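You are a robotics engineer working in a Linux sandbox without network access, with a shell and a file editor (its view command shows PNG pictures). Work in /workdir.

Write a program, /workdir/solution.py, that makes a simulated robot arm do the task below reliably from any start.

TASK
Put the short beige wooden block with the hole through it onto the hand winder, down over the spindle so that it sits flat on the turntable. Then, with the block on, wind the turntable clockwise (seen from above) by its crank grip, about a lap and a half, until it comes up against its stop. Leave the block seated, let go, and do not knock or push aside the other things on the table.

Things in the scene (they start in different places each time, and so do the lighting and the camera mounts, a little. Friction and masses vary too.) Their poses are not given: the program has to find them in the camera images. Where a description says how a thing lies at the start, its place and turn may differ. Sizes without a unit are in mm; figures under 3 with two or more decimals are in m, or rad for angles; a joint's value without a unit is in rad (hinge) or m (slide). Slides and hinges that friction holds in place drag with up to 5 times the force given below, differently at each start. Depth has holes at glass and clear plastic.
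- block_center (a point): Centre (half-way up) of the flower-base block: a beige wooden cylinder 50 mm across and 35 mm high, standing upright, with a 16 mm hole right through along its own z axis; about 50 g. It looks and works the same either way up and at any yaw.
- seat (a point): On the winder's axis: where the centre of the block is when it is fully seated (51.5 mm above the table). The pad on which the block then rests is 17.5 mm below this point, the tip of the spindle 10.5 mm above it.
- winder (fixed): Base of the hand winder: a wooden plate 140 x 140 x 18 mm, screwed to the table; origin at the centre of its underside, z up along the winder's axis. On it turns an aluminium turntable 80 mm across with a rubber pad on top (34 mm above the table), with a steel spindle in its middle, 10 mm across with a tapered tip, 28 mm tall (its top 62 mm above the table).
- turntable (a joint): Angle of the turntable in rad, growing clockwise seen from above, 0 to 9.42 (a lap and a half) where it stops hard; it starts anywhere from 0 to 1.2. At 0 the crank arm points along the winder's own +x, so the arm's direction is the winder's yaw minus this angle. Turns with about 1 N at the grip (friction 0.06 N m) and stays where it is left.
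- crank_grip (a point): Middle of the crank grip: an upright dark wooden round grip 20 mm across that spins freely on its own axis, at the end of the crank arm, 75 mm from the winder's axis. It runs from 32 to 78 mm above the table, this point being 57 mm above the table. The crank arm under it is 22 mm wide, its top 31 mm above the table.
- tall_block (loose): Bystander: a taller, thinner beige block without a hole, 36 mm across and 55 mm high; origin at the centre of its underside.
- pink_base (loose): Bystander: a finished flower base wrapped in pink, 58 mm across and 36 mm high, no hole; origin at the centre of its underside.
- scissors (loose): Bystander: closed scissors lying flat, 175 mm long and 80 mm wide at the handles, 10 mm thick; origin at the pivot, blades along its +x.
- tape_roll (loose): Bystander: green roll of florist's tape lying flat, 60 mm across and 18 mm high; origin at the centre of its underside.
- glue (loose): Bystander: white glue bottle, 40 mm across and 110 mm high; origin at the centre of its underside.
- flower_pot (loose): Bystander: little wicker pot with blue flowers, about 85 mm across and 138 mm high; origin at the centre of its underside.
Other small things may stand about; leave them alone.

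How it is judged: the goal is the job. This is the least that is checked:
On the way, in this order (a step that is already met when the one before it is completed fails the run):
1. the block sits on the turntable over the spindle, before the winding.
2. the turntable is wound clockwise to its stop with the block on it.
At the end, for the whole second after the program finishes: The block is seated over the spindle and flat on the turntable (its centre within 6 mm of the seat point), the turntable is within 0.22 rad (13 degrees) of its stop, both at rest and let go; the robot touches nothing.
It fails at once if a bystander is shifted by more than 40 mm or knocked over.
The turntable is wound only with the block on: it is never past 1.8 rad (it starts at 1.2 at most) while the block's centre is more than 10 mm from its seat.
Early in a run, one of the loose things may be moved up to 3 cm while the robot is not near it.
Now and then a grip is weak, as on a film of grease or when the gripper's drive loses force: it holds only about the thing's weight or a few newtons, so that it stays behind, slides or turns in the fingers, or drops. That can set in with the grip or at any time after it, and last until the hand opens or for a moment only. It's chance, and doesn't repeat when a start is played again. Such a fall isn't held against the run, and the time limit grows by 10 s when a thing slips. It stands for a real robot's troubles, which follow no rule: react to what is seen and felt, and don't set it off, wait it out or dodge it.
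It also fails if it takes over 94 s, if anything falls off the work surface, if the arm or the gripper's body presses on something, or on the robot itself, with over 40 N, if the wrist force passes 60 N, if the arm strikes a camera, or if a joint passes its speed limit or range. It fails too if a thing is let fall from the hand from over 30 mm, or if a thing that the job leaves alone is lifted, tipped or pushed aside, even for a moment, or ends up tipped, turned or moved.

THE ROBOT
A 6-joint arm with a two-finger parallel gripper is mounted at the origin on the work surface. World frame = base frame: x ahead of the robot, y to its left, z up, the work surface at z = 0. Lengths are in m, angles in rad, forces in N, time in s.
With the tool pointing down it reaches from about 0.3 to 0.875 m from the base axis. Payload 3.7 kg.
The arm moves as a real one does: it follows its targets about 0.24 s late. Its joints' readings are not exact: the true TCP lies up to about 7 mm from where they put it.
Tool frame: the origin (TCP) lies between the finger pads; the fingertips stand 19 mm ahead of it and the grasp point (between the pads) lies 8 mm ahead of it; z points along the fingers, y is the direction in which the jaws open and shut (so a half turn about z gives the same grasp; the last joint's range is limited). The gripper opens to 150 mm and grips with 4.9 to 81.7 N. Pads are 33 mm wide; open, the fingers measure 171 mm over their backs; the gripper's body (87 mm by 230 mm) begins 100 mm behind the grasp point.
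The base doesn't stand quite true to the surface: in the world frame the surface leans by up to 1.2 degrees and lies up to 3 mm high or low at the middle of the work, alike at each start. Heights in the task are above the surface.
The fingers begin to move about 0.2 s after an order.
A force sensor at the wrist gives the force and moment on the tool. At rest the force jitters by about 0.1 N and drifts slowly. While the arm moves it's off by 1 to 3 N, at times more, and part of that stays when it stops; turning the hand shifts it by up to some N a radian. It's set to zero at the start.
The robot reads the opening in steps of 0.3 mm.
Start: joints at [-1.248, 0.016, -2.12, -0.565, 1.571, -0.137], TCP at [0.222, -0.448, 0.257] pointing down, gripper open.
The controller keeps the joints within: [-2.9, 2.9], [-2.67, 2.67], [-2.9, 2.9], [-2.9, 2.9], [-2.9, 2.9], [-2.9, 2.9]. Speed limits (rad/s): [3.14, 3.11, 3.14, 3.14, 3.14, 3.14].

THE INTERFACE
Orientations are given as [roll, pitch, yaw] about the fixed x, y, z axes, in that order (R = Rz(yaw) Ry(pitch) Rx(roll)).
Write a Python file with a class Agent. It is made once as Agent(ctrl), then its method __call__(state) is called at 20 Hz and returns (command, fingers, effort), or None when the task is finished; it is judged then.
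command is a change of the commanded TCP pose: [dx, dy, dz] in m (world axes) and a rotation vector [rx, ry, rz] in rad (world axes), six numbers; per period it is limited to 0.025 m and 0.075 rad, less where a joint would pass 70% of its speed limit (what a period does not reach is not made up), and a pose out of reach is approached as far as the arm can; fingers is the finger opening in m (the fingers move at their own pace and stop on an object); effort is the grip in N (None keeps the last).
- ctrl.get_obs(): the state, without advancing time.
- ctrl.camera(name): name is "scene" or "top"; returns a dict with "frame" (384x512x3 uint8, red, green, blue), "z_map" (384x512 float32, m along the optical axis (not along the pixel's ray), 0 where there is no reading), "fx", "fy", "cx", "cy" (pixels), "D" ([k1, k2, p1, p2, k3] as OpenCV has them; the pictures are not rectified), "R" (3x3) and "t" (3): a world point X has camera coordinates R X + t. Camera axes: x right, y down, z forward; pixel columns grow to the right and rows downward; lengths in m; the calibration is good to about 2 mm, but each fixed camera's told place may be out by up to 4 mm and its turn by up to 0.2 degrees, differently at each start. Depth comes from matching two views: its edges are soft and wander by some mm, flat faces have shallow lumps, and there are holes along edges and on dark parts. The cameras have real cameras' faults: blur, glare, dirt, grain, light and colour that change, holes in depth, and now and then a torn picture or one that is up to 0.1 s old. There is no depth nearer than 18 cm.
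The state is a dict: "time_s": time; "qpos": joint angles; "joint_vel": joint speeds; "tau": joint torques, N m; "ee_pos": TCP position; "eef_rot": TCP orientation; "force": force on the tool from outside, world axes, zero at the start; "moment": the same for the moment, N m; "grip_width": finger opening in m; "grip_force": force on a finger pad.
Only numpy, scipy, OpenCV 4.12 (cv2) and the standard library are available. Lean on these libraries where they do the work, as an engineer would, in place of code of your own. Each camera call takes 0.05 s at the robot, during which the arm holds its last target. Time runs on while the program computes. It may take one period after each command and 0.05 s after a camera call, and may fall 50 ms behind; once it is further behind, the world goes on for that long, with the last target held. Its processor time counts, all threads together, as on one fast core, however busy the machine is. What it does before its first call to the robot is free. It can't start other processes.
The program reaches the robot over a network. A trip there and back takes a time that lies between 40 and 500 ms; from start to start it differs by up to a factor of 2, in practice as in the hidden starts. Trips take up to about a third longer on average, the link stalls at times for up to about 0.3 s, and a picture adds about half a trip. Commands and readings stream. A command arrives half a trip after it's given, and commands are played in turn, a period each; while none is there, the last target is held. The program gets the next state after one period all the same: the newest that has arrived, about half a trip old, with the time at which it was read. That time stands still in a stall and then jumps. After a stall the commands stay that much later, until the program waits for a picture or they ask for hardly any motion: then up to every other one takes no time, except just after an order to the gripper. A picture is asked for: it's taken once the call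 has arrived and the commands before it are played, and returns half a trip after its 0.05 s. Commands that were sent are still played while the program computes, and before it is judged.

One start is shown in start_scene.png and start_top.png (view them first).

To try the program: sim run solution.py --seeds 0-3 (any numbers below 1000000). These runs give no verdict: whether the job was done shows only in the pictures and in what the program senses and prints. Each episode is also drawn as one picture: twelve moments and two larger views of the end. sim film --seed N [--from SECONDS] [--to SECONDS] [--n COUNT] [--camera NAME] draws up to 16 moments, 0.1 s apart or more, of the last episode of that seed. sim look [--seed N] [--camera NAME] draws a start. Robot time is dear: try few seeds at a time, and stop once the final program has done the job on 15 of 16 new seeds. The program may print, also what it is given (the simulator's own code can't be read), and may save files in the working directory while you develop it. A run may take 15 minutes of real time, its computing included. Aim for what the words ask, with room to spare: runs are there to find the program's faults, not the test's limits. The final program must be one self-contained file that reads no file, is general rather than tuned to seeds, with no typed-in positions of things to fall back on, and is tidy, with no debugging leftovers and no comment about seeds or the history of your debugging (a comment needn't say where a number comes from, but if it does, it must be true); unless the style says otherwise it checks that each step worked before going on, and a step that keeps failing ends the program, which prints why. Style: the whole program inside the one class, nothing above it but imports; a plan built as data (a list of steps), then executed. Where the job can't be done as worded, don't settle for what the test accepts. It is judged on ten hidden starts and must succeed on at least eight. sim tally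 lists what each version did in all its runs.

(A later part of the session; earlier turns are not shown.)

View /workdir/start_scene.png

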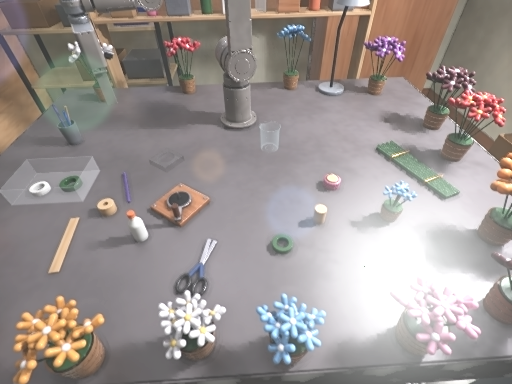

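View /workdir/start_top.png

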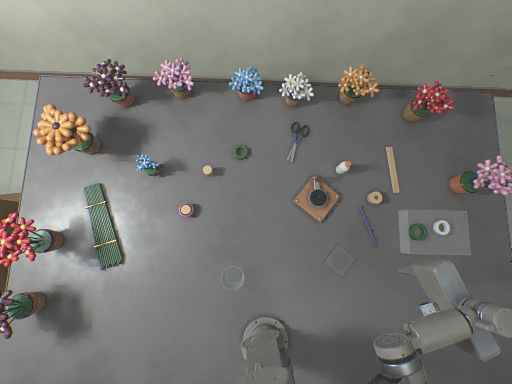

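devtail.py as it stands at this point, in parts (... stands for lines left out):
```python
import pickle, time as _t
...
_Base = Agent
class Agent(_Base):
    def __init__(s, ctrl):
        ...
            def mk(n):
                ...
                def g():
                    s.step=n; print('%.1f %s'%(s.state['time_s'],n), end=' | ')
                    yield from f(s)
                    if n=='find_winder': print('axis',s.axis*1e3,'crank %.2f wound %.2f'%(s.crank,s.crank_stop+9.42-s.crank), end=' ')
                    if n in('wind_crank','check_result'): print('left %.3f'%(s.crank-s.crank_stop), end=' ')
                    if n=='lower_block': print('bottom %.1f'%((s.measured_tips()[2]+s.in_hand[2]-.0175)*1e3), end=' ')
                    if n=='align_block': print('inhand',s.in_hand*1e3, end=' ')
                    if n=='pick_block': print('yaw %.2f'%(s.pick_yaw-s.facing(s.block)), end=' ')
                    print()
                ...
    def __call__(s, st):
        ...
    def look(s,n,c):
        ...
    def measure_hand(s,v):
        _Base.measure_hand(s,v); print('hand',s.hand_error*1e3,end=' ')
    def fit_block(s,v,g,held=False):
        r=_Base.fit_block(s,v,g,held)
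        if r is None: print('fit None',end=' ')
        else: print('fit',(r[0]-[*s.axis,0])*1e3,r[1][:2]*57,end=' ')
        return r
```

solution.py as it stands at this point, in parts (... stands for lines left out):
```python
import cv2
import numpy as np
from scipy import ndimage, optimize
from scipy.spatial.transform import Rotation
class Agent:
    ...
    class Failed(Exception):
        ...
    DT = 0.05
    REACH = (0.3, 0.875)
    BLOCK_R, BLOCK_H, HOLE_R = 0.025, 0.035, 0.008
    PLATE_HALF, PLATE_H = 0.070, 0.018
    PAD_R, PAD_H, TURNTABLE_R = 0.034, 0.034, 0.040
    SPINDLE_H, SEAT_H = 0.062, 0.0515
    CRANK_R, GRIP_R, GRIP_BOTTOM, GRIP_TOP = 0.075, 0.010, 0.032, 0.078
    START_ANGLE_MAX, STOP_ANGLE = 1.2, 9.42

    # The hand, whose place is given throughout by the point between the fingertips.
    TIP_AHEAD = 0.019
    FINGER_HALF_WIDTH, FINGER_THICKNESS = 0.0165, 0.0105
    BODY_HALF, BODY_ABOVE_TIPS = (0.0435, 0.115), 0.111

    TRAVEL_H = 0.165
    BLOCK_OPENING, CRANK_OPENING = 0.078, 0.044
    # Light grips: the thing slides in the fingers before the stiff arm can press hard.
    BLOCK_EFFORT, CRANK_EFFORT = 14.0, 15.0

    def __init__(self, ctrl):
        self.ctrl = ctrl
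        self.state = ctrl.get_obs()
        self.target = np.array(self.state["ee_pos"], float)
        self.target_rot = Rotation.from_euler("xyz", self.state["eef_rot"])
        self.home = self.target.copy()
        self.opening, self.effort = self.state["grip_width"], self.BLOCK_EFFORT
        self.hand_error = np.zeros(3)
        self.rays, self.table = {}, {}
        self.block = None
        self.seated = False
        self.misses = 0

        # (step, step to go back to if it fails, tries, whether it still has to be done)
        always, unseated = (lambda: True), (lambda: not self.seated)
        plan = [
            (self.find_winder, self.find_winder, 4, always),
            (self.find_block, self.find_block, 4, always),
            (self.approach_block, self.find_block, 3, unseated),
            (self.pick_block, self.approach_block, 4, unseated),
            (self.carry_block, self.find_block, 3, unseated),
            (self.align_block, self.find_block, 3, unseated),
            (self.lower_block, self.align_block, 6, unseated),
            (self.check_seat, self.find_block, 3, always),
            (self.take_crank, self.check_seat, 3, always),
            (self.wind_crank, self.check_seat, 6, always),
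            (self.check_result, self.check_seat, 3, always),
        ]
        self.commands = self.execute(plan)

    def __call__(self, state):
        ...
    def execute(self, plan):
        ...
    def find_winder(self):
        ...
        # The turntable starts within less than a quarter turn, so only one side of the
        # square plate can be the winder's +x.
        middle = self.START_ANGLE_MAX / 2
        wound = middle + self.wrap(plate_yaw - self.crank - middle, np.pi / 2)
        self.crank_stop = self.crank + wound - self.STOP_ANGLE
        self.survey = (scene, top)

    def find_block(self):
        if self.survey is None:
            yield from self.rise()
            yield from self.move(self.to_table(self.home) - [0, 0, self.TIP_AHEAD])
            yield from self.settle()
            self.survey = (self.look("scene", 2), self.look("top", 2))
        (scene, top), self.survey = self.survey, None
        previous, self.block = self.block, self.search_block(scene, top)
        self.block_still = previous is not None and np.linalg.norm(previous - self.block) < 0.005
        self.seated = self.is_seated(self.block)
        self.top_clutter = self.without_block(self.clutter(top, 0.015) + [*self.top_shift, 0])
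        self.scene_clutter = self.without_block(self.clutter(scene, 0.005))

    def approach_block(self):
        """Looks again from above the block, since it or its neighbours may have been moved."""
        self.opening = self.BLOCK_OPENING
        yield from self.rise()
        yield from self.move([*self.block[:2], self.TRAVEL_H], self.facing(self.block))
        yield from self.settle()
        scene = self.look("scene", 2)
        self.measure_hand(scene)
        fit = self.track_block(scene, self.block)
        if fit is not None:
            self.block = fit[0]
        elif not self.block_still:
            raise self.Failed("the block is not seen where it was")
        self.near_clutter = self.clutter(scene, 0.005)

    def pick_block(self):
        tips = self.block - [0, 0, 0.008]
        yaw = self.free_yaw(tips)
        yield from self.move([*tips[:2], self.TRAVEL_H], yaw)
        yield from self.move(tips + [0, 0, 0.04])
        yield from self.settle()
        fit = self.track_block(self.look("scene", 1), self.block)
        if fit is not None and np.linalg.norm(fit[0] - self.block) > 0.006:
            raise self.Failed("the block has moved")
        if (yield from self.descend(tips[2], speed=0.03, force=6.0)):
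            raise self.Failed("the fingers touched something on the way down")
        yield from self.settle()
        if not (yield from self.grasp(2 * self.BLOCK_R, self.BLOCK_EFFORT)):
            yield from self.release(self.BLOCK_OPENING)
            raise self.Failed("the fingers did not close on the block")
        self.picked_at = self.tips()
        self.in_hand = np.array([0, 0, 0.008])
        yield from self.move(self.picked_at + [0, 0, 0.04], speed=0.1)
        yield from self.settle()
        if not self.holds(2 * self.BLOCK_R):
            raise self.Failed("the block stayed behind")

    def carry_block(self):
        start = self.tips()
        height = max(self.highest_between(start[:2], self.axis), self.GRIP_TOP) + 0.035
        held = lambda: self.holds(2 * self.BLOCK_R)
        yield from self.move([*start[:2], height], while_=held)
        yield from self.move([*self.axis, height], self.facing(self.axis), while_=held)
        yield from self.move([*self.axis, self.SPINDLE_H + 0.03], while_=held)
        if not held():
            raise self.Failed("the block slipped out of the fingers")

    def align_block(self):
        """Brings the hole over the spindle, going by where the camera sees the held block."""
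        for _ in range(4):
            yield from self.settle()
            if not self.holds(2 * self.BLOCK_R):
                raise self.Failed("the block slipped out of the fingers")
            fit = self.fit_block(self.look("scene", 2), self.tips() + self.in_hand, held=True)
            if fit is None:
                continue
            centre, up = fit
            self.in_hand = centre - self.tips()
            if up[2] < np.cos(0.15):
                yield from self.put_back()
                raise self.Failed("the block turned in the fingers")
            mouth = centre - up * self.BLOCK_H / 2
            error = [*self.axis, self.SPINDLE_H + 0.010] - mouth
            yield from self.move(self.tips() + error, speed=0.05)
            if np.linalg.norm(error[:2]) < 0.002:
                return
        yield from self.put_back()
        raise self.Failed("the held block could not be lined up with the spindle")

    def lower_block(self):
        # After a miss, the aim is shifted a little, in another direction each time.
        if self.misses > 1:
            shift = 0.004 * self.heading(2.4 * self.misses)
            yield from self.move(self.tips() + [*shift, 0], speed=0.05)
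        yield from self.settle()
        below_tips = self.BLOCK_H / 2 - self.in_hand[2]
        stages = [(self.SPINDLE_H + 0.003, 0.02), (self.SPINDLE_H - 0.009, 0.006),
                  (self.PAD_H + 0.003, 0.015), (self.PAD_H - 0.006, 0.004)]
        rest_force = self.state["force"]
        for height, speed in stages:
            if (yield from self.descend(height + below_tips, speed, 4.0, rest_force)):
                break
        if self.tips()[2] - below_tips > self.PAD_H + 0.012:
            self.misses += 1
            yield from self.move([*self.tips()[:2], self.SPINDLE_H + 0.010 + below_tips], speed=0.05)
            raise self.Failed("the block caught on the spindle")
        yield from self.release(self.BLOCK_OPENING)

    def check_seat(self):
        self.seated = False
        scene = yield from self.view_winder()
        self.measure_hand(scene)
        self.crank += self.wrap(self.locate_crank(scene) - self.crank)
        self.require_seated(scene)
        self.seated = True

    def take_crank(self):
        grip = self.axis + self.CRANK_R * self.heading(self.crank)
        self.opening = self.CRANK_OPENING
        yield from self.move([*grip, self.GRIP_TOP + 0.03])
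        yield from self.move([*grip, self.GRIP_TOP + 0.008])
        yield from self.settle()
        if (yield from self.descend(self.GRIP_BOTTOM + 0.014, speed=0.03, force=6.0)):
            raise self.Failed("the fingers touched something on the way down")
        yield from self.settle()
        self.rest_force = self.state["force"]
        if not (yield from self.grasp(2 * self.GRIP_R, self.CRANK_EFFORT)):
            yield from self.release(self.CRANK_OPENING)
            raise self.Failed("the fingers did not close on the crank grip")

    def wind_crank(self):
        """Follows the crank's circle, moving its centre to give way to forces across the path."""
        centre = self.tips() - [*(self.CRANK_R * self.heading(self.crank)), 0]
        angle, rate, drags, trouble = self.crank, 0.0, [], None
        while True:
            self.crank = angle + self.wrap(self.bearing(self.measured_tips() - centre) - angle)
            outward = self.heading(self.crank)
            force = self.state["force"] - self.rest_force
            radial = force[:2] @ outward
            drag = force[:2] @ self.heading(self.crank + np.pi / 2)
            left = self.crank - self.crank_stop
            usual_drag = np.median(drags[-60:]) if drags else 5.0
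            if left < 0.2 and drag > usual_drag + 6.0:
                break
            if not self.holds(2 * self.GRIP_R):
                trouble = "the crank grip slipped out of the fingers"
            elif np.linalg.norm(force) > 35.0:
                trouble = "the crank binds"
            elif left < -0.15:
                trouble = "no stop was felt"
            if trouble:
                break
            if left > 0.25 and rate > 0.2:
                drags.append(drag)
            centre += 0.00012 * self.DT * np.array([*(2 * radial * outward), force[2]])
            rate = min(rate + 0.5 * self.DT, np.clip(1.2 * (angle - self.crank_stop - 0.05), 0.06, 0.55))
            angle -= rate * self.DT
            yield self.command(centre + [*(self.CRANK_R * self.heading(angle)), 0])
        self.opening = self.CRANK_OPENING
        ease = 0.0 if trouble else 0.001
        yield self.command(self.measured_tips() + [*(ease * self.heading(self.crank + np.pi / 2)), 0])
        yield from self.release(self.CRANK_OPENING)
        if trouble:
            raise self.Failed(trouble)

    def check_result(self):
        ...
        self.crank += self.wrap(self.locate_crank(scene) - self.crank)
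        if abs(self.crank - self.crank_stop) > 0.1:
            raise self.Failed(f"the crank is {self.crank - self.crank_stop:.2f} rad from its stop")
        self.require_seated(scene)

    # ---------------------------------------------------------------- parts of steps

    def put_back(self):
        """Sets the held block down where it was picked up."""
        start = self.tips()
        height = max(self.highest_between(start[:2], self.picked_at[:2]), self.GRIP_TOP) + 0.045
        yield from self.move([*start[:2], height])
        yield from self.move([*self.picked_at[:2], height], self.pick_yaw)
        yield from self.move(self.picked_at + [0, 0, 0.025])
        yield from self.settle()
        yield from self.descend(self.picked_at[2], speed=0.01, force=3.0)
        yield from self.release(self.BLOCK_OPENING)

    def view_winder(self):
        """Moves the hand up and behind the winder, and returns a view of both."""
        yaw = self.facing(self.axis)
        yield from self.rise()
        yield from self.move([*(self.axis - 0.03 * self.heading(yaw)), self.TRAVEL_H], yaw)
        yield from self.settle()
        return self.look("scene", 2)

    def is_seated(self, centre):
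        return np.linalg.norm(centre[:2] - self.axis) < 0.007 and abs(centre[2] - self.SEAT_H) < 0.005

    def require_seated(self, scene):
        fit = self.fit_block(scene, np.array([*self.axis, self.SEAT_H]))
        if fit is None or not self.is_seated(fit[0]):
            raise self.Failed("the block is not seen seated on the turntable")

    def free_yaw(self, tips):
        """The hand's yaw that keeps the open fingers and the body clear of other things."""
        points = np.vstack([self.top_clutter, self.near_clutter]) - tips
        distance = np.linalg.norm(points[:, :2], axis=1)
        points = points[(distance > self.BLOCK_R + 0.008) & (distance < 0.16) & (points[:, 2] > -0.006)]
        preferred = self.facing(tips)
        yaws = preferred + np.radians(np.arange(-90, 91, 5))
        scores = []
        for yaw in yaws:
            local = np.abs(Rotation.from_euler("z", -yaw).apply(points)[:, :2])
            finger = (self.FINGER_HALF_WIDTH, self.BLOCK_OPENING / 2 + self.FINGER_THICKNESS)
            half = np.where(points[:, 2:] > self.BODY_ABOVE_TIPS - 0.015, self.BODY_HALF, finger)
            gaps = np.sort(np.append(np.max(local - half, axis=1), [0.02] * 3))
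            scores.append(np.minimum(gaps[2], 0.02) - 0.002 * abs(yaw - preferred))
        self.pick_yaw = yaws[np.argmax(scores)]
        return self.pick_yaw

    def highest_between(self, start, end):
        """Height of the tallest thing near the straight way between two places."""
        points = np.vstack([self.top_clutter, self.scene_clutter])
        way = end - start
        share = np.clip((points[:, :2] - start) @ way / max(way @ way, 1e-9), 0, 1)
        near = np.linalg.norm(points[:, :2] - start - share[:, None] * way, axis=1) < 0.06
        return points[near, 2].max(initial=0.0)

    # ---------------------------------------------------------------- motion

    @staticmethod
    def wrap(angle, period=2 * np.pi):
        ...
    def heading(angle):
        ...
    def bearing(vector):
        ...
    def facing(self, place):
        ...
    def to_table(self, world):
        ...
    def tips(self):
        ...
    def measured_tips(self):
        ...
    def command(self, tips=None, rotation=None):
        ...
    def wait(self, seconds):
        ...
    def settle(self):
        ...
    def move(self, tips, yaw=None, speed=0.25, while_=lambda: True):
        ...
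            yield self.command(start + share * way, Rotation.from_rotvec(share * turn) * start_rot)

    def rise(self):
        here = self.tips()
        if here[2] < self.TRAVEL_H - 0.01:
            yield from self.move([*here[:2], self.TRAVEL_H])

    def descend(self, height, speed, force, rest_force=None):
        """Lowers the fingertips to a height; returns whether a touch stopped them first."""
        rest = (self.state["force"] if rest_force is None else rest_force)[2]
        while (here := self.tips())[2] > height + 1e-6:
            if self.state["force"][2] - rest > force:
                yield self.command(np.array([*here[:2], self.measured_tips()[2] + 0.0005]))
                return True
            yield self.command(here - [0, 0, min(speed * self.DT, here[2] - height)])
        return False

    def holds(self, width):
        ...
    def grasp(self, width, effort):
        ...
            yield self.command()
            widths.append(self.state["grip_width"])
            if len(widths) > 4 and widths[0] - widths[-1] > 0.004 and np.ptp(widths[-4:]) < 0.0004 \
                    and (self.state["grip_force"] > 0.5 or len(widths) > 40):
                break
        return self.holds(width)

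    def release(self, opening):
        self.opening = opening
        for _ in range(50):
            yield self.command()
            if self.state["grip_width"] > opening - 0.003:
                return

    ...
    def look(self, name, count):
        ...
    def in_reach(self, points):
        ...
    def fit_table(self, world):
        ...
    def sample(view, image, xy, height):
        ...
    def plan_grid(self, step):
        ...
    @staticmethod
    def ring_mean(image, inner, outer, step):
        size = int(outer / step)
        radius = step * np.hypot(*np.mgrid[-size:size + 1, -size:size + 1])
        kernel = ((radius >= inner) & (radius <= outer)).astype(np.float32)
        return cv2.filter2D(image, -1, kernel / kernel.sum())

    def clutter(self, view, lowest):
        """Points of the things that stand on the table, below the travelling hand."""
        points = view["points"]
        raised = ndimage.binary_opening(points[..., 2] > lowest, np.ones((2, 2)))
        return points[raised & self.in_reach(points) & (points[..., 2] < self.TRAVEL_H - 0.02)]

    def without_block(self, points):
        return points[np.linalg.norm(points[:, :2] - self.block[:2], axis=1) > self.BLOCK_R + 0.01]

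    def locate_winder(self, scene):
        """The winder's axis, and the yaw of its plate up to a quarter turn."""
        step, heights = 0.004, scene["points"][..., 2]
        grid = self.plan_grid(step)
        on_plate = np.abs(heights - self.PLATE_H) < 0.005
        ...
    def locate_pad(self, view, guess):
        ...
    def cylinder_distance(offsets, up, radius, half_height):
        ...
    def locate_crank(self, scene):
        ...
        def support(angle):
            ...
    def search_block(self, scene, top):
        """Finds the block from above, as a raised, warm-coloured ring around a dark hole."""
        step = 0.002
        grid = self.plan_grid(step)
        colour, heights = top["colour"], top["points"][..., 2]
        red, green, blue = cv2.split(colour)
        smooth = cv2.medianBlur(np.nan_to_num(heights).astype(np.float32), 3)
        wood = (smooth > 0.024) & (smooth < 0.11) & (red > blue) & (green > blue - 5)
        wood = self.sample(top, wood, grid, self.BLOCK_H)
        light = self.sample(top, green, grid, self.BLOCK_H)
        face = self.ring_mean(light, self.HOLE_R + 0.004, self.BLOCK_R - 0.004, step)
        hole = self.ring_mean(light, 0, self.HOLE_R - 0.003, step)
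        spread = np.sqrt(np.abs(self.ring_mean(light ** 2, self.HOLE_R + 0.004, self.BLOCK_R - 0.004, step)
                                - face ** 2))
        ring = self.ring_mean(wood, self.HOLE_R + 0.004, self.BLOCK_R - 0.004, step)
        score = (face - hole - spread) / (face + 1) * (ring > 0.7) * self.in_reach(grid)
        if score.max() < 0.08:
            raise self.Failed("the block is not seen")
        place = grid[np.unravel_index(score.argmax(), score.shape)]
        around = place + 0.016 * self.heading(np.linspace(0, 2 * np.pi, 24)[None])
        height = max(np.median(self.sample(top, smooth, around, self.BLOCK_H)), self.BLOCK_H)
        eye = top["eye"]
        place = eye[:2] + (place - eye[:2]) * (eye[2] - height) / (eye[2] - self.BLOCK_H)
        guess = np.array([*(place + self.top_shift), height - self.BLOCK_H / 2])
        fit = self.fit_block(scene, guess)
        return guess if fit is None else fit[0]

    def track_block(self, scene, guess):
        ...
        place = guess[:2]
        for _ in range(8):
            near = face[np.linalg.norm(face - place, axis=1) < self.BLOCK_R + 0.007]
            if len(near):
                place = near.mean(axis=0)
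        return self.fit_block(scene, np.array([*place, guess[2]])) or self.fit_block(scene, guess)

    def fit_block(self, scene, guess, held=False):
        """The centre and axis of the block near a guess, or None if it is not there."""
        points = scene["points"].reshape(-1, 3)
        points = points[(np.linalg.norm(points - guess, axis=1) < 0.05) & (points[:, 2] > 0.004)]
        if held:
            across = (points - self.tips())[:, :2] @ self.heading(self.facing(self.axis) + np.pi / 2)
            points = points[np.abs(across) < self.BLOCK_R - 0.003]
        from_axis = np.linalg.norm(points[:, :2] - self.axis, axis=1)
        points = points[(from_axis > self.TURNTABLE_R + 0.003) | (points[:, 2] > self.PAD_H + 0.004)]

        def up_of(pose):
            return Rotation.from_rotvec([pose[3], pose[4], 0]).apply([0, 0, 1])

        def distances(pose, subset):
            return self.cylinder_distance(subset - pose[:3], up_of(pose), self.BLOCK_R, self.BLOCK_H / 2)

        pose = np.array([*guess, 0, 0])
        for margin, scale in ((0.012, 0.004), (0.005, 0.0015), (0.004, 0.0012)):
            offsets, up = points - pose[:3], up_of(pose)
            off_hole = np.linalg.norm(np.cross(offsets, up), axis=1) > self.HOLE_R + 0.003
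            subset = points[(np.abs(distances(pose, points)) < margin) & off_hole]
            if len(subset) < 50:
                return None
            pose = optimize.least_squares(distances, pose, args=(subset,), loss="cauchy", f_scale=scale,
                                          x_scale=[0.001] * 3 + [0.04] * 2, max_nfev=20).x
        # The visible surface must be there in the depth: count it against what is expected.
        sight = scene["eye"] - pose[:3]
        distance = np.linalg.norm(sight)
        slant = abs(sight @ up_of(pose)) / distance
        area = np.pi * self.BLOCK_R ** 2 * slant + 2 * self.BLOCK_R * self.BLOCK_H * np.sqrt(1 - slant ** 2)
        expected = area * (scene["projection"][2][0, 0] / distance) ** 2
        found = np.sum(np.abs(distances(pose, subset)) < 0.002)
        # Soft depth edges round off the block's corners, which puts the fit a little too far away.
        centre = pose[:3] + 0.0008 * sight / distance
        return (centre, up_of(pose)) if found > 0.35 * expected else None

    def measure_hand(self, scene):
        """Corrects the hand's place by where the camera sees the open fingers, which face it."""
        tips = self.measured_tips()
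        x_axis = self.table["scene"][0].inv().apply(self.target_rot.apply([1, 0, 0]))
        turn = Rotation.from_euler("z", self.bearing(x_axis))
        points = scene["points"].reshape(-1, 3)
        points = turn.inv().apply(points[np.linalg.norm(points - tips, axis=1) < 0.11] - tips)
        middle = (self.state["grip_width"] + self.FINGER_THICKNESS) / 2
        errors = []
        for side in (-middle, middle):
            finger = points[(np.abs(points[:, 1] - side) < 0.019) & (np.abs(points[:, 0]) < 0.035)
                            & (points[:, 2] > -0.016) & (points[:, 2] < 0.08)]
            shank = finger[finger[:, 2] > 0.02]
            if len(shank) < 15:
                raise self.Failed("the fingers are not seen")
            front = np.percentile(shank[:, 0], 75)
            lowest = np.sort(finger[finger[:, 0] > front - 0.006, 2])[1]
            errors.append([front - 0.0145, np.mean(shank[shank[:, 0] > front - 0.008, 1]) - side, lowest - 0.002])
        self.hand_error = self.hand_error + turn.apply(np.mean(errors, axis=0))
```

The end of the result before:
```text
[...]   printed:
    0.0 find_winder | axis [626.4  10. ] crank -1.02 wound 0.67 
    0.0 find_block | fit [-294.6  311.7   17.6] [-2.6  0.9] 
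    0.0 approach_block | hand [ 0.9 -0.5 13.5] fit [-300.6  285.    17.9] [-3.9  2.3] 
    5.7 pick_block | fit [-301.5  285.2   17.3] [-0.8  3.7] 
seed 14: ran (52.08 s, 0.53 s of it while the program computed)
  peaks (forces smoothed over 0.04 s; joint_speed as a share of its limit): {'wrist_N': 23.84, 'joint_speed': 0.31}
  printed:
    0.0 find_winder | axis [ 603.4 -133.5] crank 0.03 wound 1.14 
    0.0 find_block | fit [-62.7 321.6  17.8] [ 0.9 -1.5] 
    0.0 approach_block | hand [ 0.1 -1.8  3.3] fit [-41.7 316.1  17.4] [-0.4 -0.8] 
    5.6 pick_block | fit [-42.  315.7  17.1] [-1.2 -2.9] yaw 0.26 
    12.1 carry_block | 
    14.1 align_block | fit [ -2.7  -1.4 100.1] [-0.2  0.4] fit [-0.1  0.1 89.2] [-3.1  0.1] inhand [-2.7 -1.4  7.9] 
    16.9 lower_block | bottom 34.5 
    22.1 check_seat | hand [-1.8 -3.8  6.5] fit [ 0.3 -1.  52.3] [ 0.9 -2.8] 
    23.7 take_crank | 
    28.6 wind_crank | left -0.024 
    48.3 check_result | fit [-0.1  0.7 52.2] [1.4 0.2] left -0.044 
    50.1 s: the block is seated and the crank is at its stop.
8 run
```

```bash
cd /workdir; ls pics | tail -20; sim film --seed 13 --from 6.5 --to 10.2 --n 8 --camera scene
```

```text
a.png
b.png
film_10_0.png
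film_11_5.png
film_12_0.png
film_18_1.png
film_18_2.png
film_18_3.png
film_18_4.png
film_18_5.png
film_18_6.png
film_26_10.png
film_26_11.png
film_26_12.png
film_26_13.png
film_26_14.png
film_26_7.png
film_26_8.png
film_26_9.png
film_9_0.png
picture: /workdir/pics/part_0_13.png
```

View /workdir/pics/film_26_13.png

View /workdir/pics/part_0_13.png

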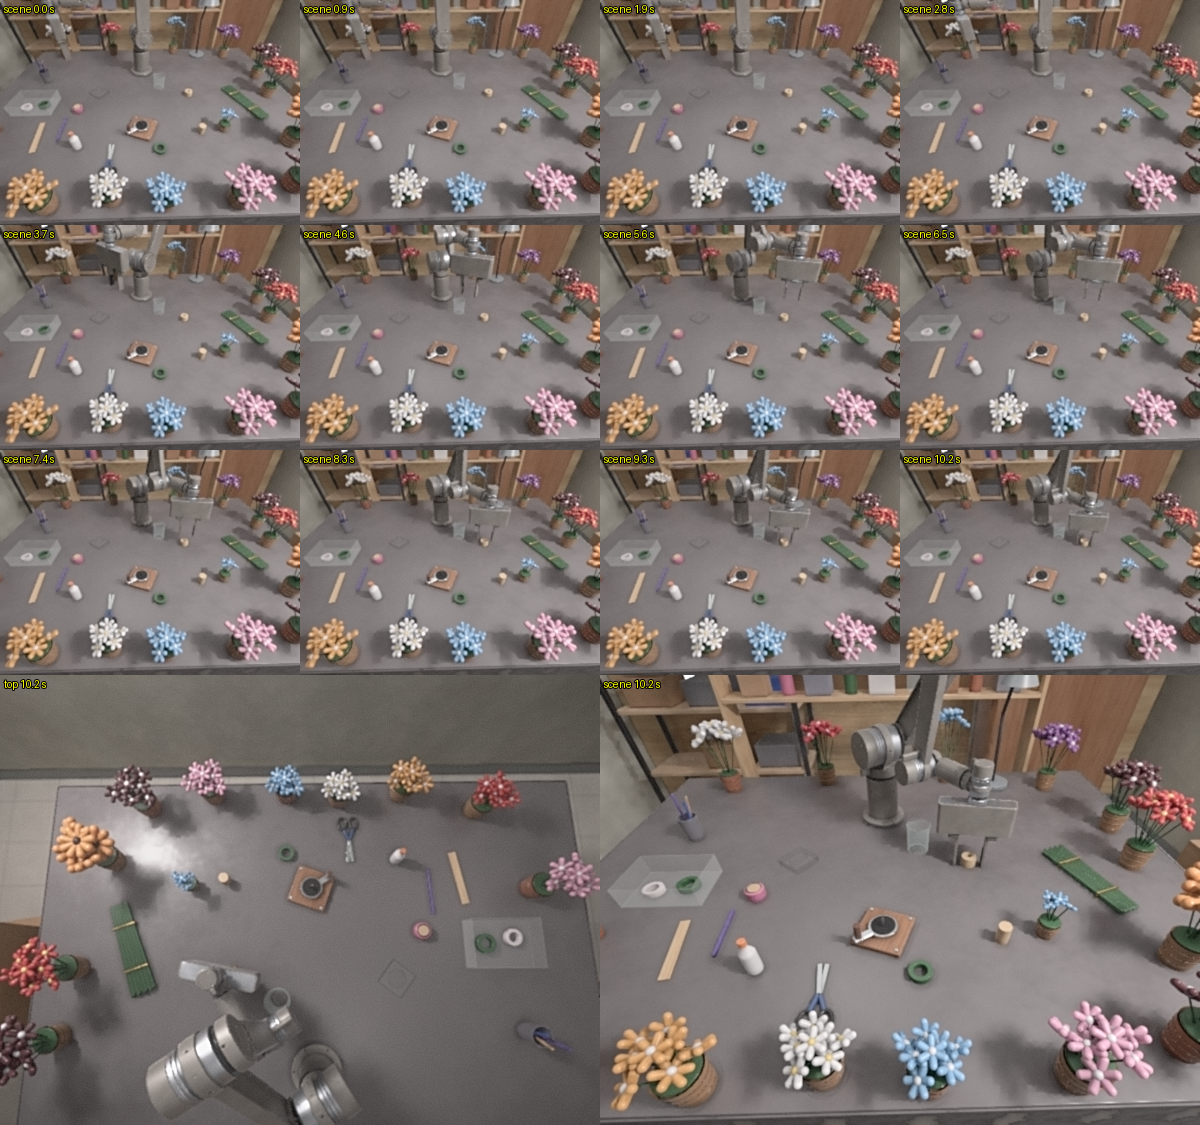

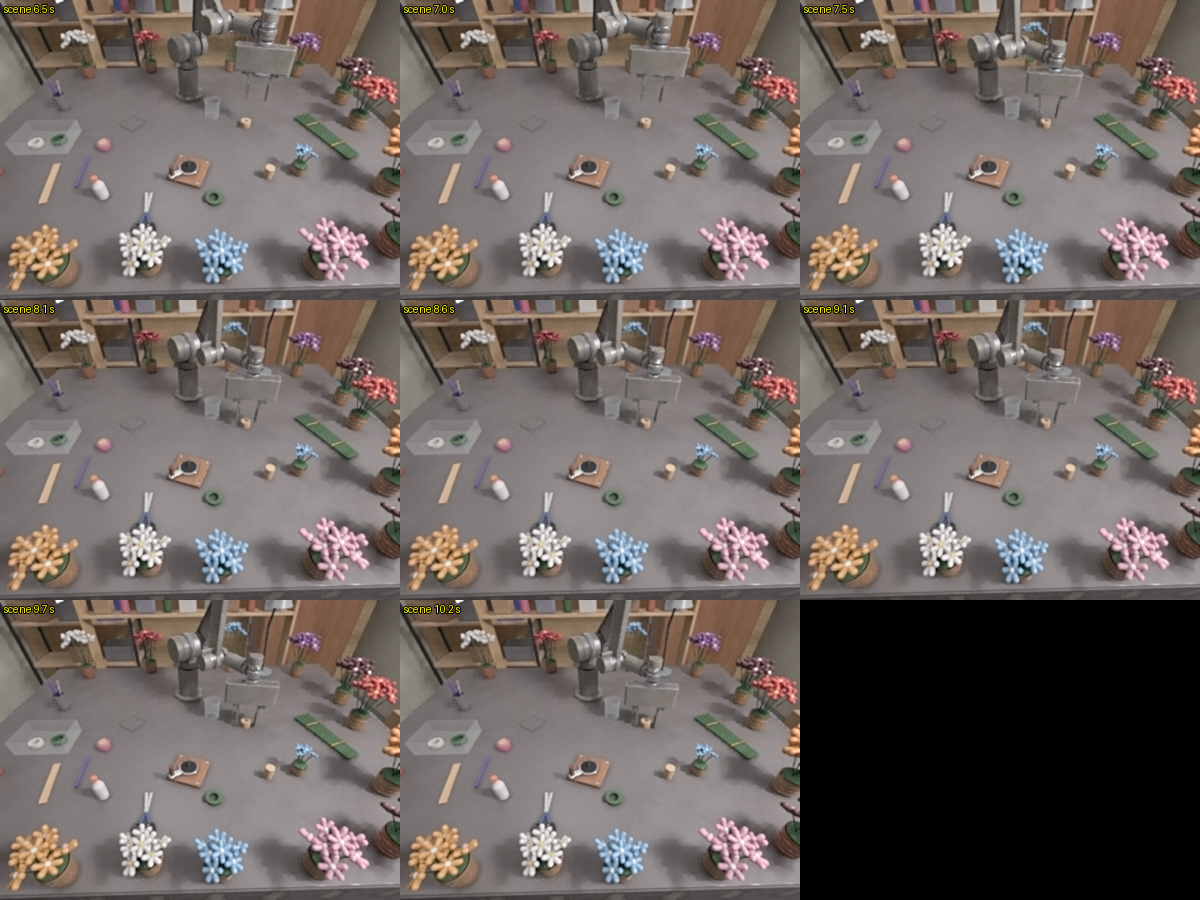

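```bash
cd /workdir; cat > touchtail.py <<'E'

_Dev=Agent
class Agent(_Dev):
    def execute(s, plan):
        yield from s.find_winder()
        yield from s.find_block()
        pts=np.vstack([s.scene_clutter,[[*s.block]]])[:,:2]
        s.truth={}
        for want in ([.42,.2],[.55,-.25]):
            cand=np.array([[x,y] for x in np.arange(.4,.66,.02) for y in np.arange(-.3,.3,.02)])
            d=np.array([np.linalg.norm(pts-c,axis=1).min() for c in cand])
            c=cand[np.argmax(np.minimum(d,.09)-.05*np.linalg.norm(cand-want,axis=1))]
            s.opening=.078; s.hand_error=np.zeros(3)
            yield from s.rise()
            yield from s.move([*c,s.TRAVEL_H],s.facing(c)); yield from s.settle()
            s.measure_hand(s.look('scene',2)); s.hand_error=np.zeros(3)
            yield from s.move([*c,.05]); yield from s.settle()
            s.measure_hand(s.look('scene',2)); s.hand_error=np.zeros(3)
            yield from s.move([*c,.012]); yield from s.settle()
            t=yield from s.descend(-.015,.003,2.5)
            print(c*1e3,'touch',t,'true dz %.1f'%(-s.measured_tips()[2]*1e3))
            s.truth[len(s.views)]=-s.measured_tips()[2]
        yield from s.rise()
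E
cat solution.py devtail.py touchtail.py | sed 's#data/r_#data/t_#' > touch.py; sim run touch.py --seeds 13,0,5 2>&1 | grep -v drawn
```

```text
seed 13: ran (28.46 s, 0.49 s of it while the program computed)
  peaks (forces smoothed over 0.04 s; joint_speed as a share of its limit): {'wrist_N': 38.59, 'joint_speed': 0.44}
  printed:
    0.0 find_winder | axis [626.4  10. ] crank -1.02 wound 0.67 
    0.0 find_block | fit [-294.6  311.7   17.6] [-2.6  0.9] 
    hand [ 1.7 -2.2  6. ] hand [-0.4 -0.8  3.7] [420. 200.] touch True true dz 0.2
    hand [-2.3 -3.7  4.5] hand [-3.  -2.7  1.7] [ 540. -260.] touch True true dz 0.7
seed 0: ran (32.52 s, 0.49 s of it while the program computed)
  peaks (forces smoothed over 0.04 s; joint_speed as a share of its limit): {'wrist_N': 33.05, 'joint_speed': 0.47}
  printed:
    0.0 find_winder | axis [522.6  -3.8] crank -2.37 wound 0.87 
    0.0 find_block | fit [ 54.7 320.9  17.5] [-1.   0.9] 
    hand [ 2.3 -3.8 11.8] hand [ 0.4 -4.3  9. ] [420. 180.] touch True true dz 7.5
    hand [-2.4 -4.8  8. ] hand [-3.5 -4.6  9.1] [ 540. -260.] touch True true dz 6.6
seed 5: ran (28.38 s, 0.52 s of it while the program computed)
  peaks (forces smoothed over 0.04 s; joint_speed as a share of its limit): {'wrist_N': 18.91, 'joint_speed': 0.51}
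  printed:
    0.0 find_winder | axis [637.7 -11.8] crank -1.17 wound 0.53 
    0.0 find_block | fit [ 36.4 245.2  17.9] [-0.6  0.5] 
    hand [ 3.7 -6.5  8.9] hand [ 1.9 -5.9  9.5] [420. 100.] touch True true dz 3.7
    hand [ 0.9 -7.2  7.9] hand [ 1.2 -6.9  8.4] [ 540. -260.] touch True true dz 5.2
3 run
```

```bash
cd /workdir; cat > v6.py <<'E'
import pickle,numpy as np,glob,cv2
from scipy.spatial.transform import Rotation as Ro
np.set_printoptions(precision=1,suppress=True,linewidth=150)
ims=[]
for f in sorted(glob.glob('data/t_*')):
    d=pickle.load(open(f,'rb'));lean,o=d['a']['table']['scene'];tr=d['a']['truth']
    for k,dz in tr.items():
        for step,n,v,st,tg,rot,he in d['views'][k-2:k]:
            tips=lean.inv().apply(st['ee_pos']-o)-[0,0,.019]+[0,0,dz]
            x=lean.inv().apply(rot.apply([1,0,0]));T=Ro.from_euler('z',np.arctan2(x[1],x[0]))
            P=v['points'].reshape(-1,3);P=T.inv().apply(P[np.isfinite(P[:,0])]-tips)*1e3
            b=P[(abs(P[:,0])<16)&(abs(P[:,1])>55)&(abs(P[:,1])<100)&(P[:,2]>150)&(P[:,2]<300)]
            fr=P[(abs(P[:,0])<50)&(abs(P[:,1])<100)&(P[:,2]>150)&(P[:,2]<220)]
            print(f,'%.1f'%(dz*1e3),len(b),np.percentile(b[:,2],[10,25,50,75,90]),np.median(b[b[:,1]>0,2]).round(1),np.median(b[b[:,1]<0,2]).round(1),'front',np.median(fr[:,0]).round(1))
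            if len(ims)<2:
                im=np.full((900,1200,3),255,np.uint8);Q=P[(abs(P[:,0])<70)&(abs(P[:,1])<130)]
                for g in range(0,300,20): cv2.line(im,(0,870-3*g),(1200,870-3*g),(200,200,200))
                for x,y,z in Q: cv2.circle(im,(int(390+3*y),int(870-3*z)),1,(0,0,0),-1);cv2.circle(im,(int(1000+3*x),int(870-3*z)),1,(0,0,0),-1)
                ims.append(im)
cv2.imwrite('pics/a.png',np.hstack(ims))
E
python3 v6.py
```

View /workdir/pics/a.png

```text
data/t_523_-4.pkl 7.5 145 [226.  226.4 226.9 227.3 227.7] 226.5 227.2 front 28.2
data/t_523_-4.pkl 7.5 167 [225.  225.2 225.7 226.1 226.5] 225.7 225.7 front 27.8
data/t_523_-4.pkl 6.6 363 [226.  226.4 227.  271.4 284.1] 263.8 226.9 front 21.5
data/t_523_-4.pkl 6.6 327 [225.1 225.5 226.2 265.8 283. ] 227.2 225.8 front 21.7
data/t_626_10.pkl 0.2 120 [226.4 226.7 227.  227.4 227.7] 226.9 227.3 front 26.8
data/t_626_10.pkl 0.2 146 [226.  226.5 226.9 227.6 228.4] 227.3 226.6 front 27.0
data/t_626_10.pkl 0.7 285 [226.2 226.9 227.4 267.  281.5] 227.6 227.3 front 21.5
data/t_626_10.pkl 0.7 268 [226.1 226.5 227.3 228.4 279.1] 227.1 227.4 front 22.0
data/t_638_-12.pkl 3.7 138 [226.3 226.8 227.7 228.4 228.9] 226.8 228.4 front 29.5
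data/t_638_-12.pkl 3.7 146 [225.3 226.3 227.  227.4 227.7] 226.4 227.2 front 29.4
data/t_638_-12.pkl 5.2 371 [225.9 226.6 227.4 271.8 284.4] 264.7 227.3 front 25.1
data/t_638_-12.pkl 5.2 316 [225.6 226.2 226.9 267.8 283.1] 227.3 226.8 front 25.0
```

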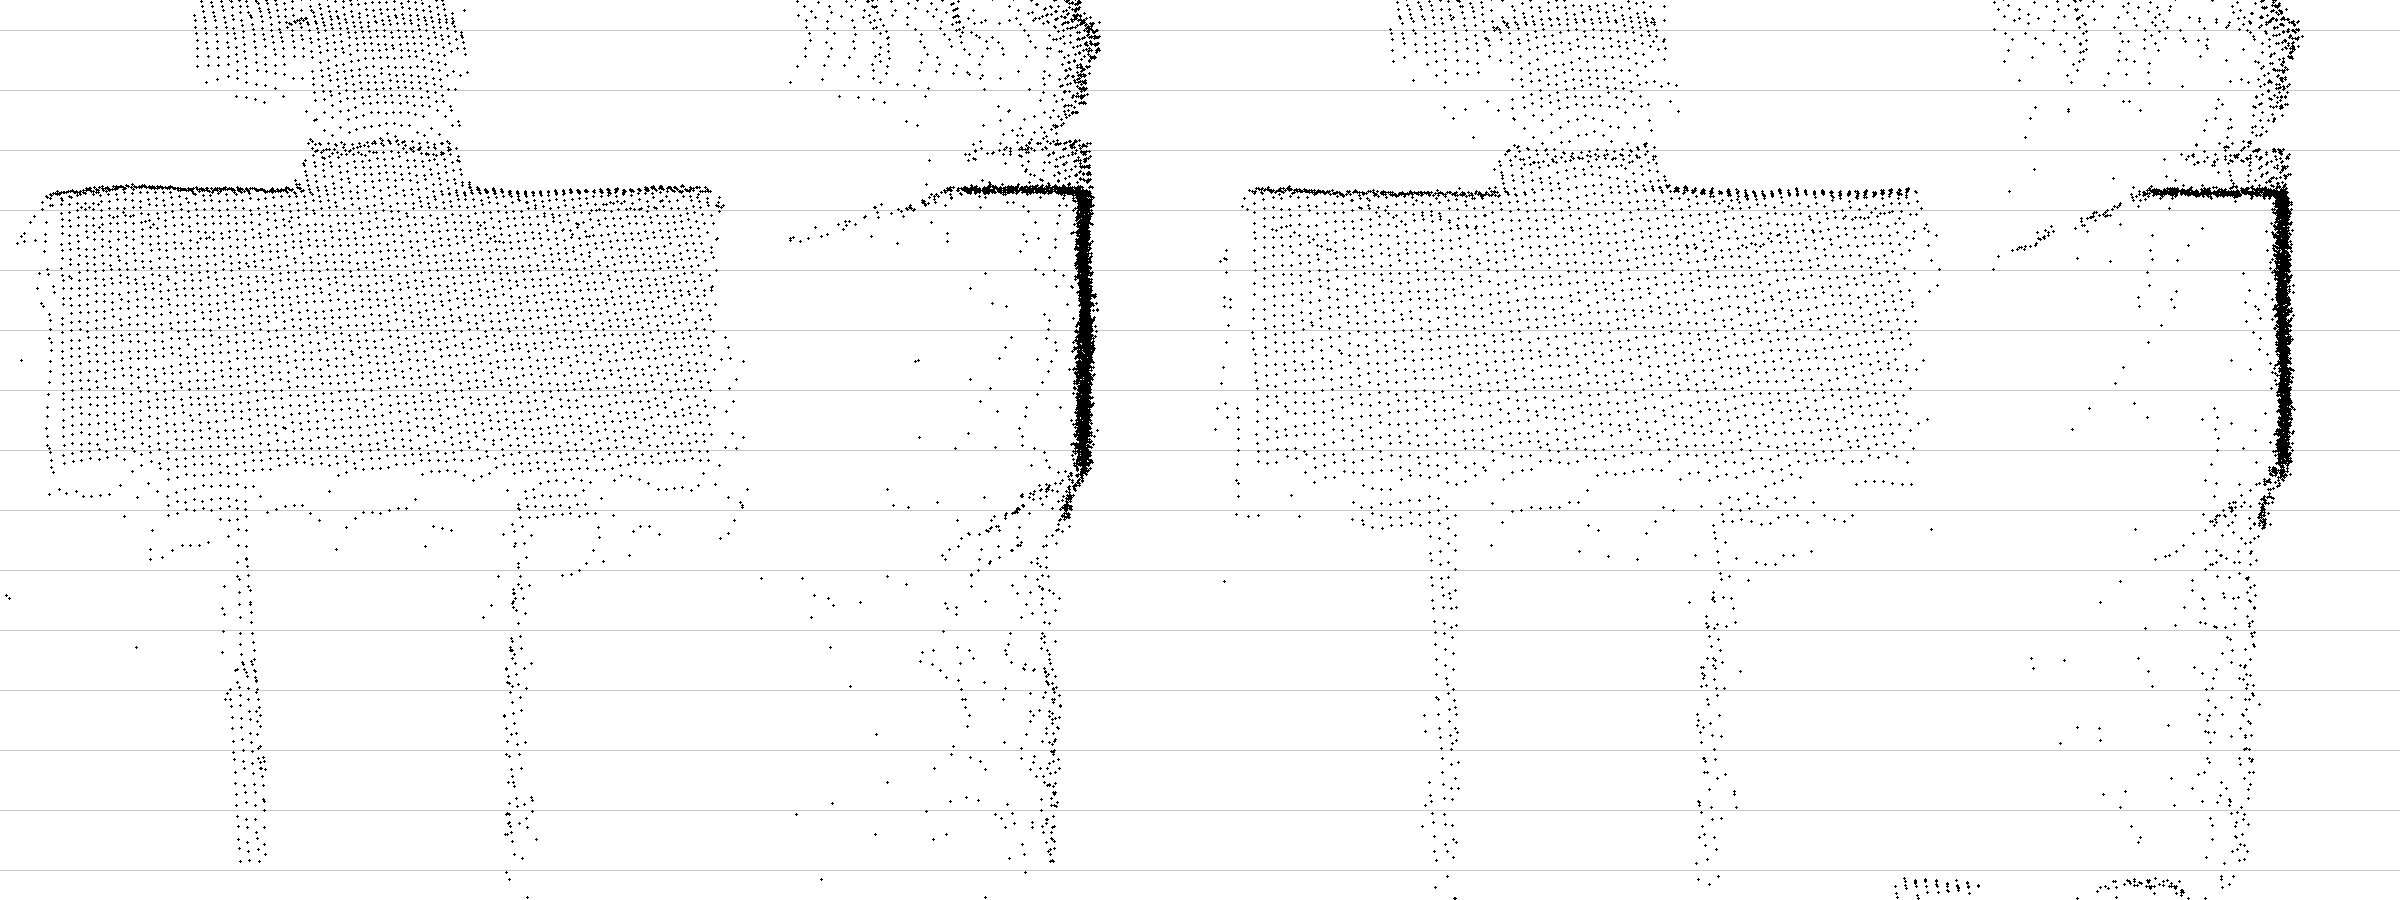

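```bash
cd /workdir; python3 - <<'E'
s=open('solution.py').read()
def rep(a,b):
    global s
    assert s.count(a)==1,a
    s=s.replace(a,b)
def between(a,b,new):
    global s
    i=s.index(a);j=s.index(b,i) if b else len(s)
    s=s[:i]+new+s[j:]
rep('''BODY_HALF, BODY_ABOVE_TIPS = (0.0435, 0.115), 0.111
''','''BODY_HALF, BODY_ABOVE_TIPS = (0.0435, 0.115), 0.111
    # The body's flat front and top faces, from the fingertips, as measured with the scene camera.
    BODY_FRONT, BODY_TOP = 0.0255, 0.227
''')
rep('''    BLOCK_OPENING, CRANK''','''    TIPS_BELOW_CENTRE = 0.006
    BLOCK_OPENING, CRANK''')
rep('''        self.block = None
''','''        self.block = self.first_place = None
''')
between("    def measure_hand(",None,'''    def measure_hand(self, scene):
        """Corrects the hand's place by where the camera, which it faces, sees its body and fingers."""
        tips = self.measured_tips()
        turn = Rotation.from_euler("z", self.facing(tips))
        points = scene["points"].reshape(-1, 3)
        x, y, z = turn.inv().apply(points[np.linalg.norm(points - tips, axis=1) < 0.3] - tips).T
        front = x[(np.abs(x - self.BODY_FRONT) < 0.02) & (np.abs(y) < 0.09)
                  & (z > self.BODY_TOP - 0.07) & (z < self.BODY_TOP - 0.02)]
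        top = z[(np.abs(z - self.BODY_TOP) < 0.02) & (np.abs(np.abs(y) - 0.075) < 0.025)
                & (x > -0.015) & (x < self.BODY_FRONT - 0.015)]
        middle = (self.state["grip_width"] + self.FINGER_THICKNESS) / 2
        fingers = [y[(np.abs(y - side) < 0.019) & (np.abs(x - 0.012) < 0.018) & (z > 0.02) & (z < 0.09)]
                   for side in (-middle, middle)]
        if min(len(part) for part in (front, top, *fingers)) < 12:
            raise self.Failed("the hand is not seen")
        error = [np.median(front) - self.BODY_FRONT,
                 np.mean([np.median(finger) for finger in fingers]),
                 np.median(top) - self.BODY_TOP]
        self.hand_error = self.hand_error + turn.apply(error)
''')
between("    def clutter(","    def without_block",'''    def clutter(self, view, lowest):
        """Points of the things that stand on the table, lower than the hand."""
        points = view["points"]
        raised = ndimage.binary_opening(points[..., 2] > lowest, np.ones((2, 2)))
        # Pixels beside the hand's outline have depths between the hand's and the table's.
        hand = ndimage.binary_dilation(points[..., 2] > self.tips()[2] - 0.015, iterations=4)
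        return points[raised & ~hand & self.in_reach(points)]

''')
between("    def find_block(","    def carry_block",'''    def find_block(self):
        if self.survey is None:
            yield from self.rise()
            yield from self.move(self.to_table(self.home) - [0, 0, self.TIP_AHEAD])
            yield from self.settle()
            self.survey = (self.look("scene", 2), self.look("top", 2))
        (scene, top), self.survey = self.survey, None
        previous = self.block
        self.block, self.block_up = self.search_block(scene, top)
        self.block_still = previous is not None and np.linalg.norm(previous - self.block) < 0.005
        self.seated = self.is_seated(self.block)
        self.top_clutter = self.without_block(self.clutter(top, 0.015) + [*self.top_shift, 0])
        self.scene_clutter = self.without_block(self.clutter(scene, 0.005))

    def approach_block(self):
        """Looks again from above the block, since it or its neighbours may have been moved."""
        self.opening = self.BLOCK_OPENING
        yield from self.rise()
        yield from self.move([*self.block[:2], self.TRAVEL_H], self.facing(self.block))
        yield from self.settle()
        scene = self.look("scene", 2)
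        self.measure_hand(scene)
        fit = self.track_block(scene, self.block)
        self.block_hidden = fit is None
        if fit is not None:
            self.block, self.block_up = fit
        elif not self.block_still:
            raise self.Failed("the block is not seen where it was")
        self.near_clutter = self.without_block(self.clutter(scene, 0.005))

    def pick_block(self):
        tips = np.array([*self.block[:2], max(self.block[2], self.BLOCK_H / 2) - self.TIPS_BELOW_CENTRE])
        yaw = self.free_yaw(tips)
        yield from self.move([*tips[:2], self.TRAVEL_H], yaw)
        yield from self.move(tips + [0, 0, 0.045])
        yield from self.settle()
        if not self.block_hidden:
            fit = self.track_block(self.look("scene", 1), self.block)
            if fit is None or np.linalg.norm(fit[0] - self.block) > 0.006:
                raise self.Failed("the block has moved")
        yield from self.close_on(tips[2], 2 * self.BLOCK_R, self.BLOCK_EFFORT, "block")
        if self.first_place is None:
            self.first_place = (tips[:2], yaw)
        self.in_hand = self.block - tips
        yield from self.move(tips + [0, 0, 0.04], speed=0.1)
        yield from self.settle()
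        if not self.holds_block():
            raise self.Failed("the block stayed behind")

''')
between("    def carry_block","    def check_seat",'''    def carry_block(self):
        yield from self.carry(self.axis, self.facing(self.axis), self.SPINDLE_H + 0.036)

    def align_block(self):
        """Brings the hole over the spindle, going by where the camera sees the held block."""
        for _ in range(4):
            yield from self.settle()
            self.require_held()
            fit = self.fit_held_block(self.look("scene", 2))
            if fit is None:
                continue
            centre, self.block_up = fit
            self.in_hand = centre - self.tips()
            if self.block_up[2] < np.cos(0.15):
                yield from self.put_back()
                raise self.Failed("the block is askew in the fingers")
            mouth = centre - self.block_up * self.BLOCK_H / 2
            error = [*self.axis, self.SPINDLE_H + 0.010] - mouth
            yield from self.move(self.tips() + error, speed=0.05)
            if np.linalg.norm(error[:2]) < 0.002:
                return
        yield from self.put_back()
        raise self.Failed("the held block could not be lined up with the spindle")

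    def lower_block(self):
        """Slides the block down the spindle, slowly where it may touch: at the tip and the pad."""
        if self.misses > 1:
            shift = 0.004 * self.heading(2.4 * self.misses)
            yield from self.move(self.tips() + [*shift, 0], speed=0.05)
        yield from self.settle()
        below_tips = self.BLOCK_H / 2 - self.in_hand[2]
        stages = [(self.SPINDLE_H + 0.003, 0.02), (self.SPINDLE_H - 0.009, 0.005),
                  (self.PAD_H + 0.003, 0.015), (self.PAD_H - 0.005, 0.004)]
        yield from self.descend([(height + below_tips, speed) for height, speed in stages], self.holds_block)
        if self.holds_block() and self.tips()[2] - below_tips > self.PAD_H + 0.012:
            self.misses += 1
            yield from self.move([*self.tips()[:2], self.SPINDLE_H + 0.010 + below_tips], speed=0.05)
            raise self.Failed("the block caught on the spindle")
        yield from self.release(self.BLOCK_OPENING)

''')
between('''        if (yield from self.descend(self.GRIP_BOTTOM''',"    def wind_crank",'''        self.rest_force = self.state["force"]
        yield from self.close_on(self.GRIP_BOTTOM + 0.013, 2 * self.GRIP_R, self.CRANK_EFFORT, "crank grip")

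''')
between("    def put_back","    def view_winder",'''    def close_on(self, height, width, effort, name):
        """Lowers the open fingers around a thing and closes them on it."""
        if not (yield from self.descend([(height, 0.03)])):
            raise self.Failed(f"the fingers touched something beside the {name}")
        yield from self.settle()
        opening, self.opening, self.effort = self.opening, 0.0, effort
        widths = []
        for _ in range(40):
            yield self.command()
            widths.append(self.state["grip_width"])
            if len(widths) > 4 and np.ptp(widths[-4:]) < 0.0004 and self.holds(width):
                return
        yield from self.release(opening)
        raise self.Failed(f"the fingers did not close on the {name}")

    def carry(self, place, yaw, height):
        """Takes the held block over everything on the way, and down to a height at a place."""
        start = self.tips()
        clear = max(self.highest_between(start[:2], place), self.GRIP_TOP) + 0.035
        yield from self.move([*start[:2], clear], while_=self.holds_block)
        yield from self.move([*place, clear], yaw, while_=self.holds_block)
        yield from self.move([*place, height], while_=self.holds_block)
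        self.require_held()

    def put_back(self):
        """Sets the held block down where it first stood, so that it falls flat if it is askew."""
        upright = self.block_up[2]
        below_centre = self.BLOCK_H / 2 * abs(upright) + self.BLOCK_R * np.sqrt(1 - upright ** 2)
        height = max(below_centre - self.in_hand[2], 0.008)
        yield from self.carry(*self.first_place, height + 0.015)
        yield from self.settle()
        yield from self.descend([(height, 0.01)], self.holds_block)
        yield from self.release(self.BLOCK_OPENING)

''')
rep('''    def require_seated(''','''    def require_held(self):
        if not self.holds_block():
            raise self.Failed("the block slipped out of the fingers")

    def require_seated(''')
between("    def free_yaw","    def highest_between",'''    def free_yaw(self, tips):
        """The hand's yaw that keeps the open fingers and the body clear of other things."""
        points = np.vstack([self.top_clutter, self.near_clutter]) - tips
        points = points[(np.linalg.norm(points[:, :2], axis=1) < 0.16) & (points[:, 2] > -0.005)]
        facing = self.facing(tips)
        if self.block_up[2] > np.cos(0.25):
            yaws = facing + np.radians(np.arange(-90, 91, 5))
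        else:
            # A leaning block is gripped across the direction in which it leans.
            yaws = facing + self.wrap(self.bearing(self.block_up) - facing, np.pi) + np.radians([-10, 0, 10])
        finger = (self.FINGER_HALF_WIDTH, self.BLOCK_OPENING / 2 + self.FINGER_THICKNESS)
        half = np.where(points[:, 2:] > self.BODY_ABOVE_TIPS - 0.015, self.BODY_HALF, finger)
        gaps = []
        for yaw in yaws:
            outside = np.max(np.abs(points[:, :2] @ self.heading(np.array([yaw, yaw + np.pi / 2])).T) - half, axis=1)
            # The third nearest point counts, as single ones may be noise; 20 mm is ample.
            gaps.append(np.sort(np.append(outside, [0.02] * 3))[2])
        best = np.argmax(np.array(gaps) - 0.005 * np.abs(yaws - facing))
        if gaps[best] < 0:
            raise self.Failed("there is no room for the fingers around the block")
        return yaws[best]

''')
between("    def descend(","    def release(",'''    def descend(self, stages, while_=lambda: True):
        """Goes down through (height, speed) stages; returns False if a touch or while_ stopped it."""
        rest = self.state["force"][2]
        for height, speed in stages:
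            while (here := self.tips())[2] > height + 1e-6:
                if self.state["force"][2] - rest > 4.0 or not while_():
                    yield self.command(np.array([*here[:2], self.measured_tips()[2] + 0.001]))
                    return False
                yield self.command(here - [0, 0, min(speed * self.DT, here[2] - height)])
        return True

    def holds(self, width):
        return abs(self.state["grip_width"] - width) < 0.006

    def holds_block(self):
        return self.holds(2 * self.BLOCK_R)

''')
rep('''        fit = self.fit_block(scene, guess)
        return guess if fit is None else fit[0]
''','''        return self.fit_block(scene, guess) or (guess, np.array([0, 0, 1.0]))
''')
between("    def fit_block(","        from_axis",'''    def fit_held_block(self, scene):
        """Fits the block to the points between the fingers, down which it may have slid."""
        guess = self.tips() + self.in_hand
        offsets = scene["points"] - guess
        across = offsets[..., :2] @ self.heading(self.facing(self.axis) + np.pi / 2)
        between = (np.abs(across) < self.BLOCK_R - 0.003) & (np.linalg.norm(offsets, axis=2) < 0.06)
        face = offsets[between & (np.linalg.norm(offsets[..., :2], axis=2) < 0.02) & (offsets[..., 2] > -0.015), 2]
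        if len(face) < 20:
            return None
        guess[2] += np.percentile(face, 70) - self.BLOCK_H / 2
        return self.fit_block(scene, guess, between)

    def fit_block(self, scene, guess, pixels=True):
        """The centre and axis of the block near a guess, or None if it is not there."""
        points = scene["points"]
        points = points[pixels & (np.linalg.norm(points - guess, axis=2) < 0.05) & (points[..., 2] > 0.004)]
''')
open('solution.py','w').write(s)
d=open('devtail.py').read()
d=d.replace("def fit_block(s,v,g,held=False)","def fit_block(s,v,g,held=True)").replace("s.pick_yaw-s.facing(s.block)","s.first_place[1]-s.facing(s.block)")
open('devtail.py','w').write(d)
E
cat > off2.py <<'E'
import pickle,numpy as np,glob,cv2,sys
from solution import Agent
np.set_printoptions(precision=1,suppress=True,linewidth=170)
class C:
    def __init__(s,st): s.st=st
    def get_obs(s): return s.st
def load(f):
    d=pickle.load(open(f,'rb'));a=Agent(C(d['log'][0][1]));a.table=d['a']['table'];a.axis=d['a']['axis'];a.camera_xy=d['a']['camera_xy'];a.top_shift=d['a']['top_shift'];return d,a
if __name__=='__main__':
 for f in sorted(glob.glob('data/r_*')):
    d,a=load(f);print(f,end=' ')
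    for step,n,v,st,tg,rot,he in d['views']:
        v['colour']=v['colour'].astype(np.float32);v['points']=v['points'].astype(float)
        a.state=st;a.target=tg;a.target_rot=rot;a.hand_error=he
        if step=='find_winder':
            if n=='scene': sc=v
            else: a.survey=(sc,v);list(a.find_block())
        if step in('approach_block','check_seat'):
            a.measure_hand(v);print('hand',a.hand_error*1e3,end=' ')
        if step=='approach_block':
            a.block,a.block_up=a.track_block(v,a.block);a.near_clutter=a.without_block(a.clutter(v,.005))
            print('yaw %.2f'%(a.free_yaw(a.block-[0,0,.006])-a.facing(a.block)),end=' ')
        if step=='pick_block':
            r=a.track_block(v,a.block);print('low',r and (r[0]-a.block)*1e3,end=' ')
            if r is None: pickle.dump((f,v,a.block),open('data/dbg.pkl','wb'))
        if step=='align_block':
            a.in_hand=np.array([0,0,.021]);r=a.fit_held_block(v);print('held',(r[0]-a.tips())*1e3,end=' ')
    print()
E
python3 off2.py
```

```text
data/r_452_-185.pkl hand [ 0.7 -1.7  0.1] yaw -0.09 held [-3.1  1.6  6.8] held [-3.4  1.1  6.9] hand [-3.2 -0.2 -1.4] 
data/r_482_-107.pkl hand [-0.6 -3.4  1.2] yaw 0.00 held [2.7 0.6 8.4] held [ 2.  -0.2  8.3] hand [-0.4 -3.3  0.2] 
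data/r_484_4.pkl hand [ 4.5 -4.8 -0.8] yaw 0.17 low [-0.4  0.9  0. ] held [-3.4  0.1  8.4] held [-3.6 -0.1  8.1] hand [ 2.7 -4.  -0.8] 
data/r_501_-17.pkl hand [-0.1 -4.7  2.4] 
Traceback (most recent call last):
  File "/workdir/off2.py", line 22, in <module>
    print('yaw %.2f'%(a.free_yaw(a.block-[0,0,.006])-a.facing(a.block)),end=' ')
                      ~~~~~~~~~~^^^^^^^^^^^^^^^^^^^^
  File "/workdir/solution.py", line 335, in free_yaw
    raise self.Failed("there is no room for the fingers around the block")
solution.Agent.Failed: there is no room for the fingers around the block
```

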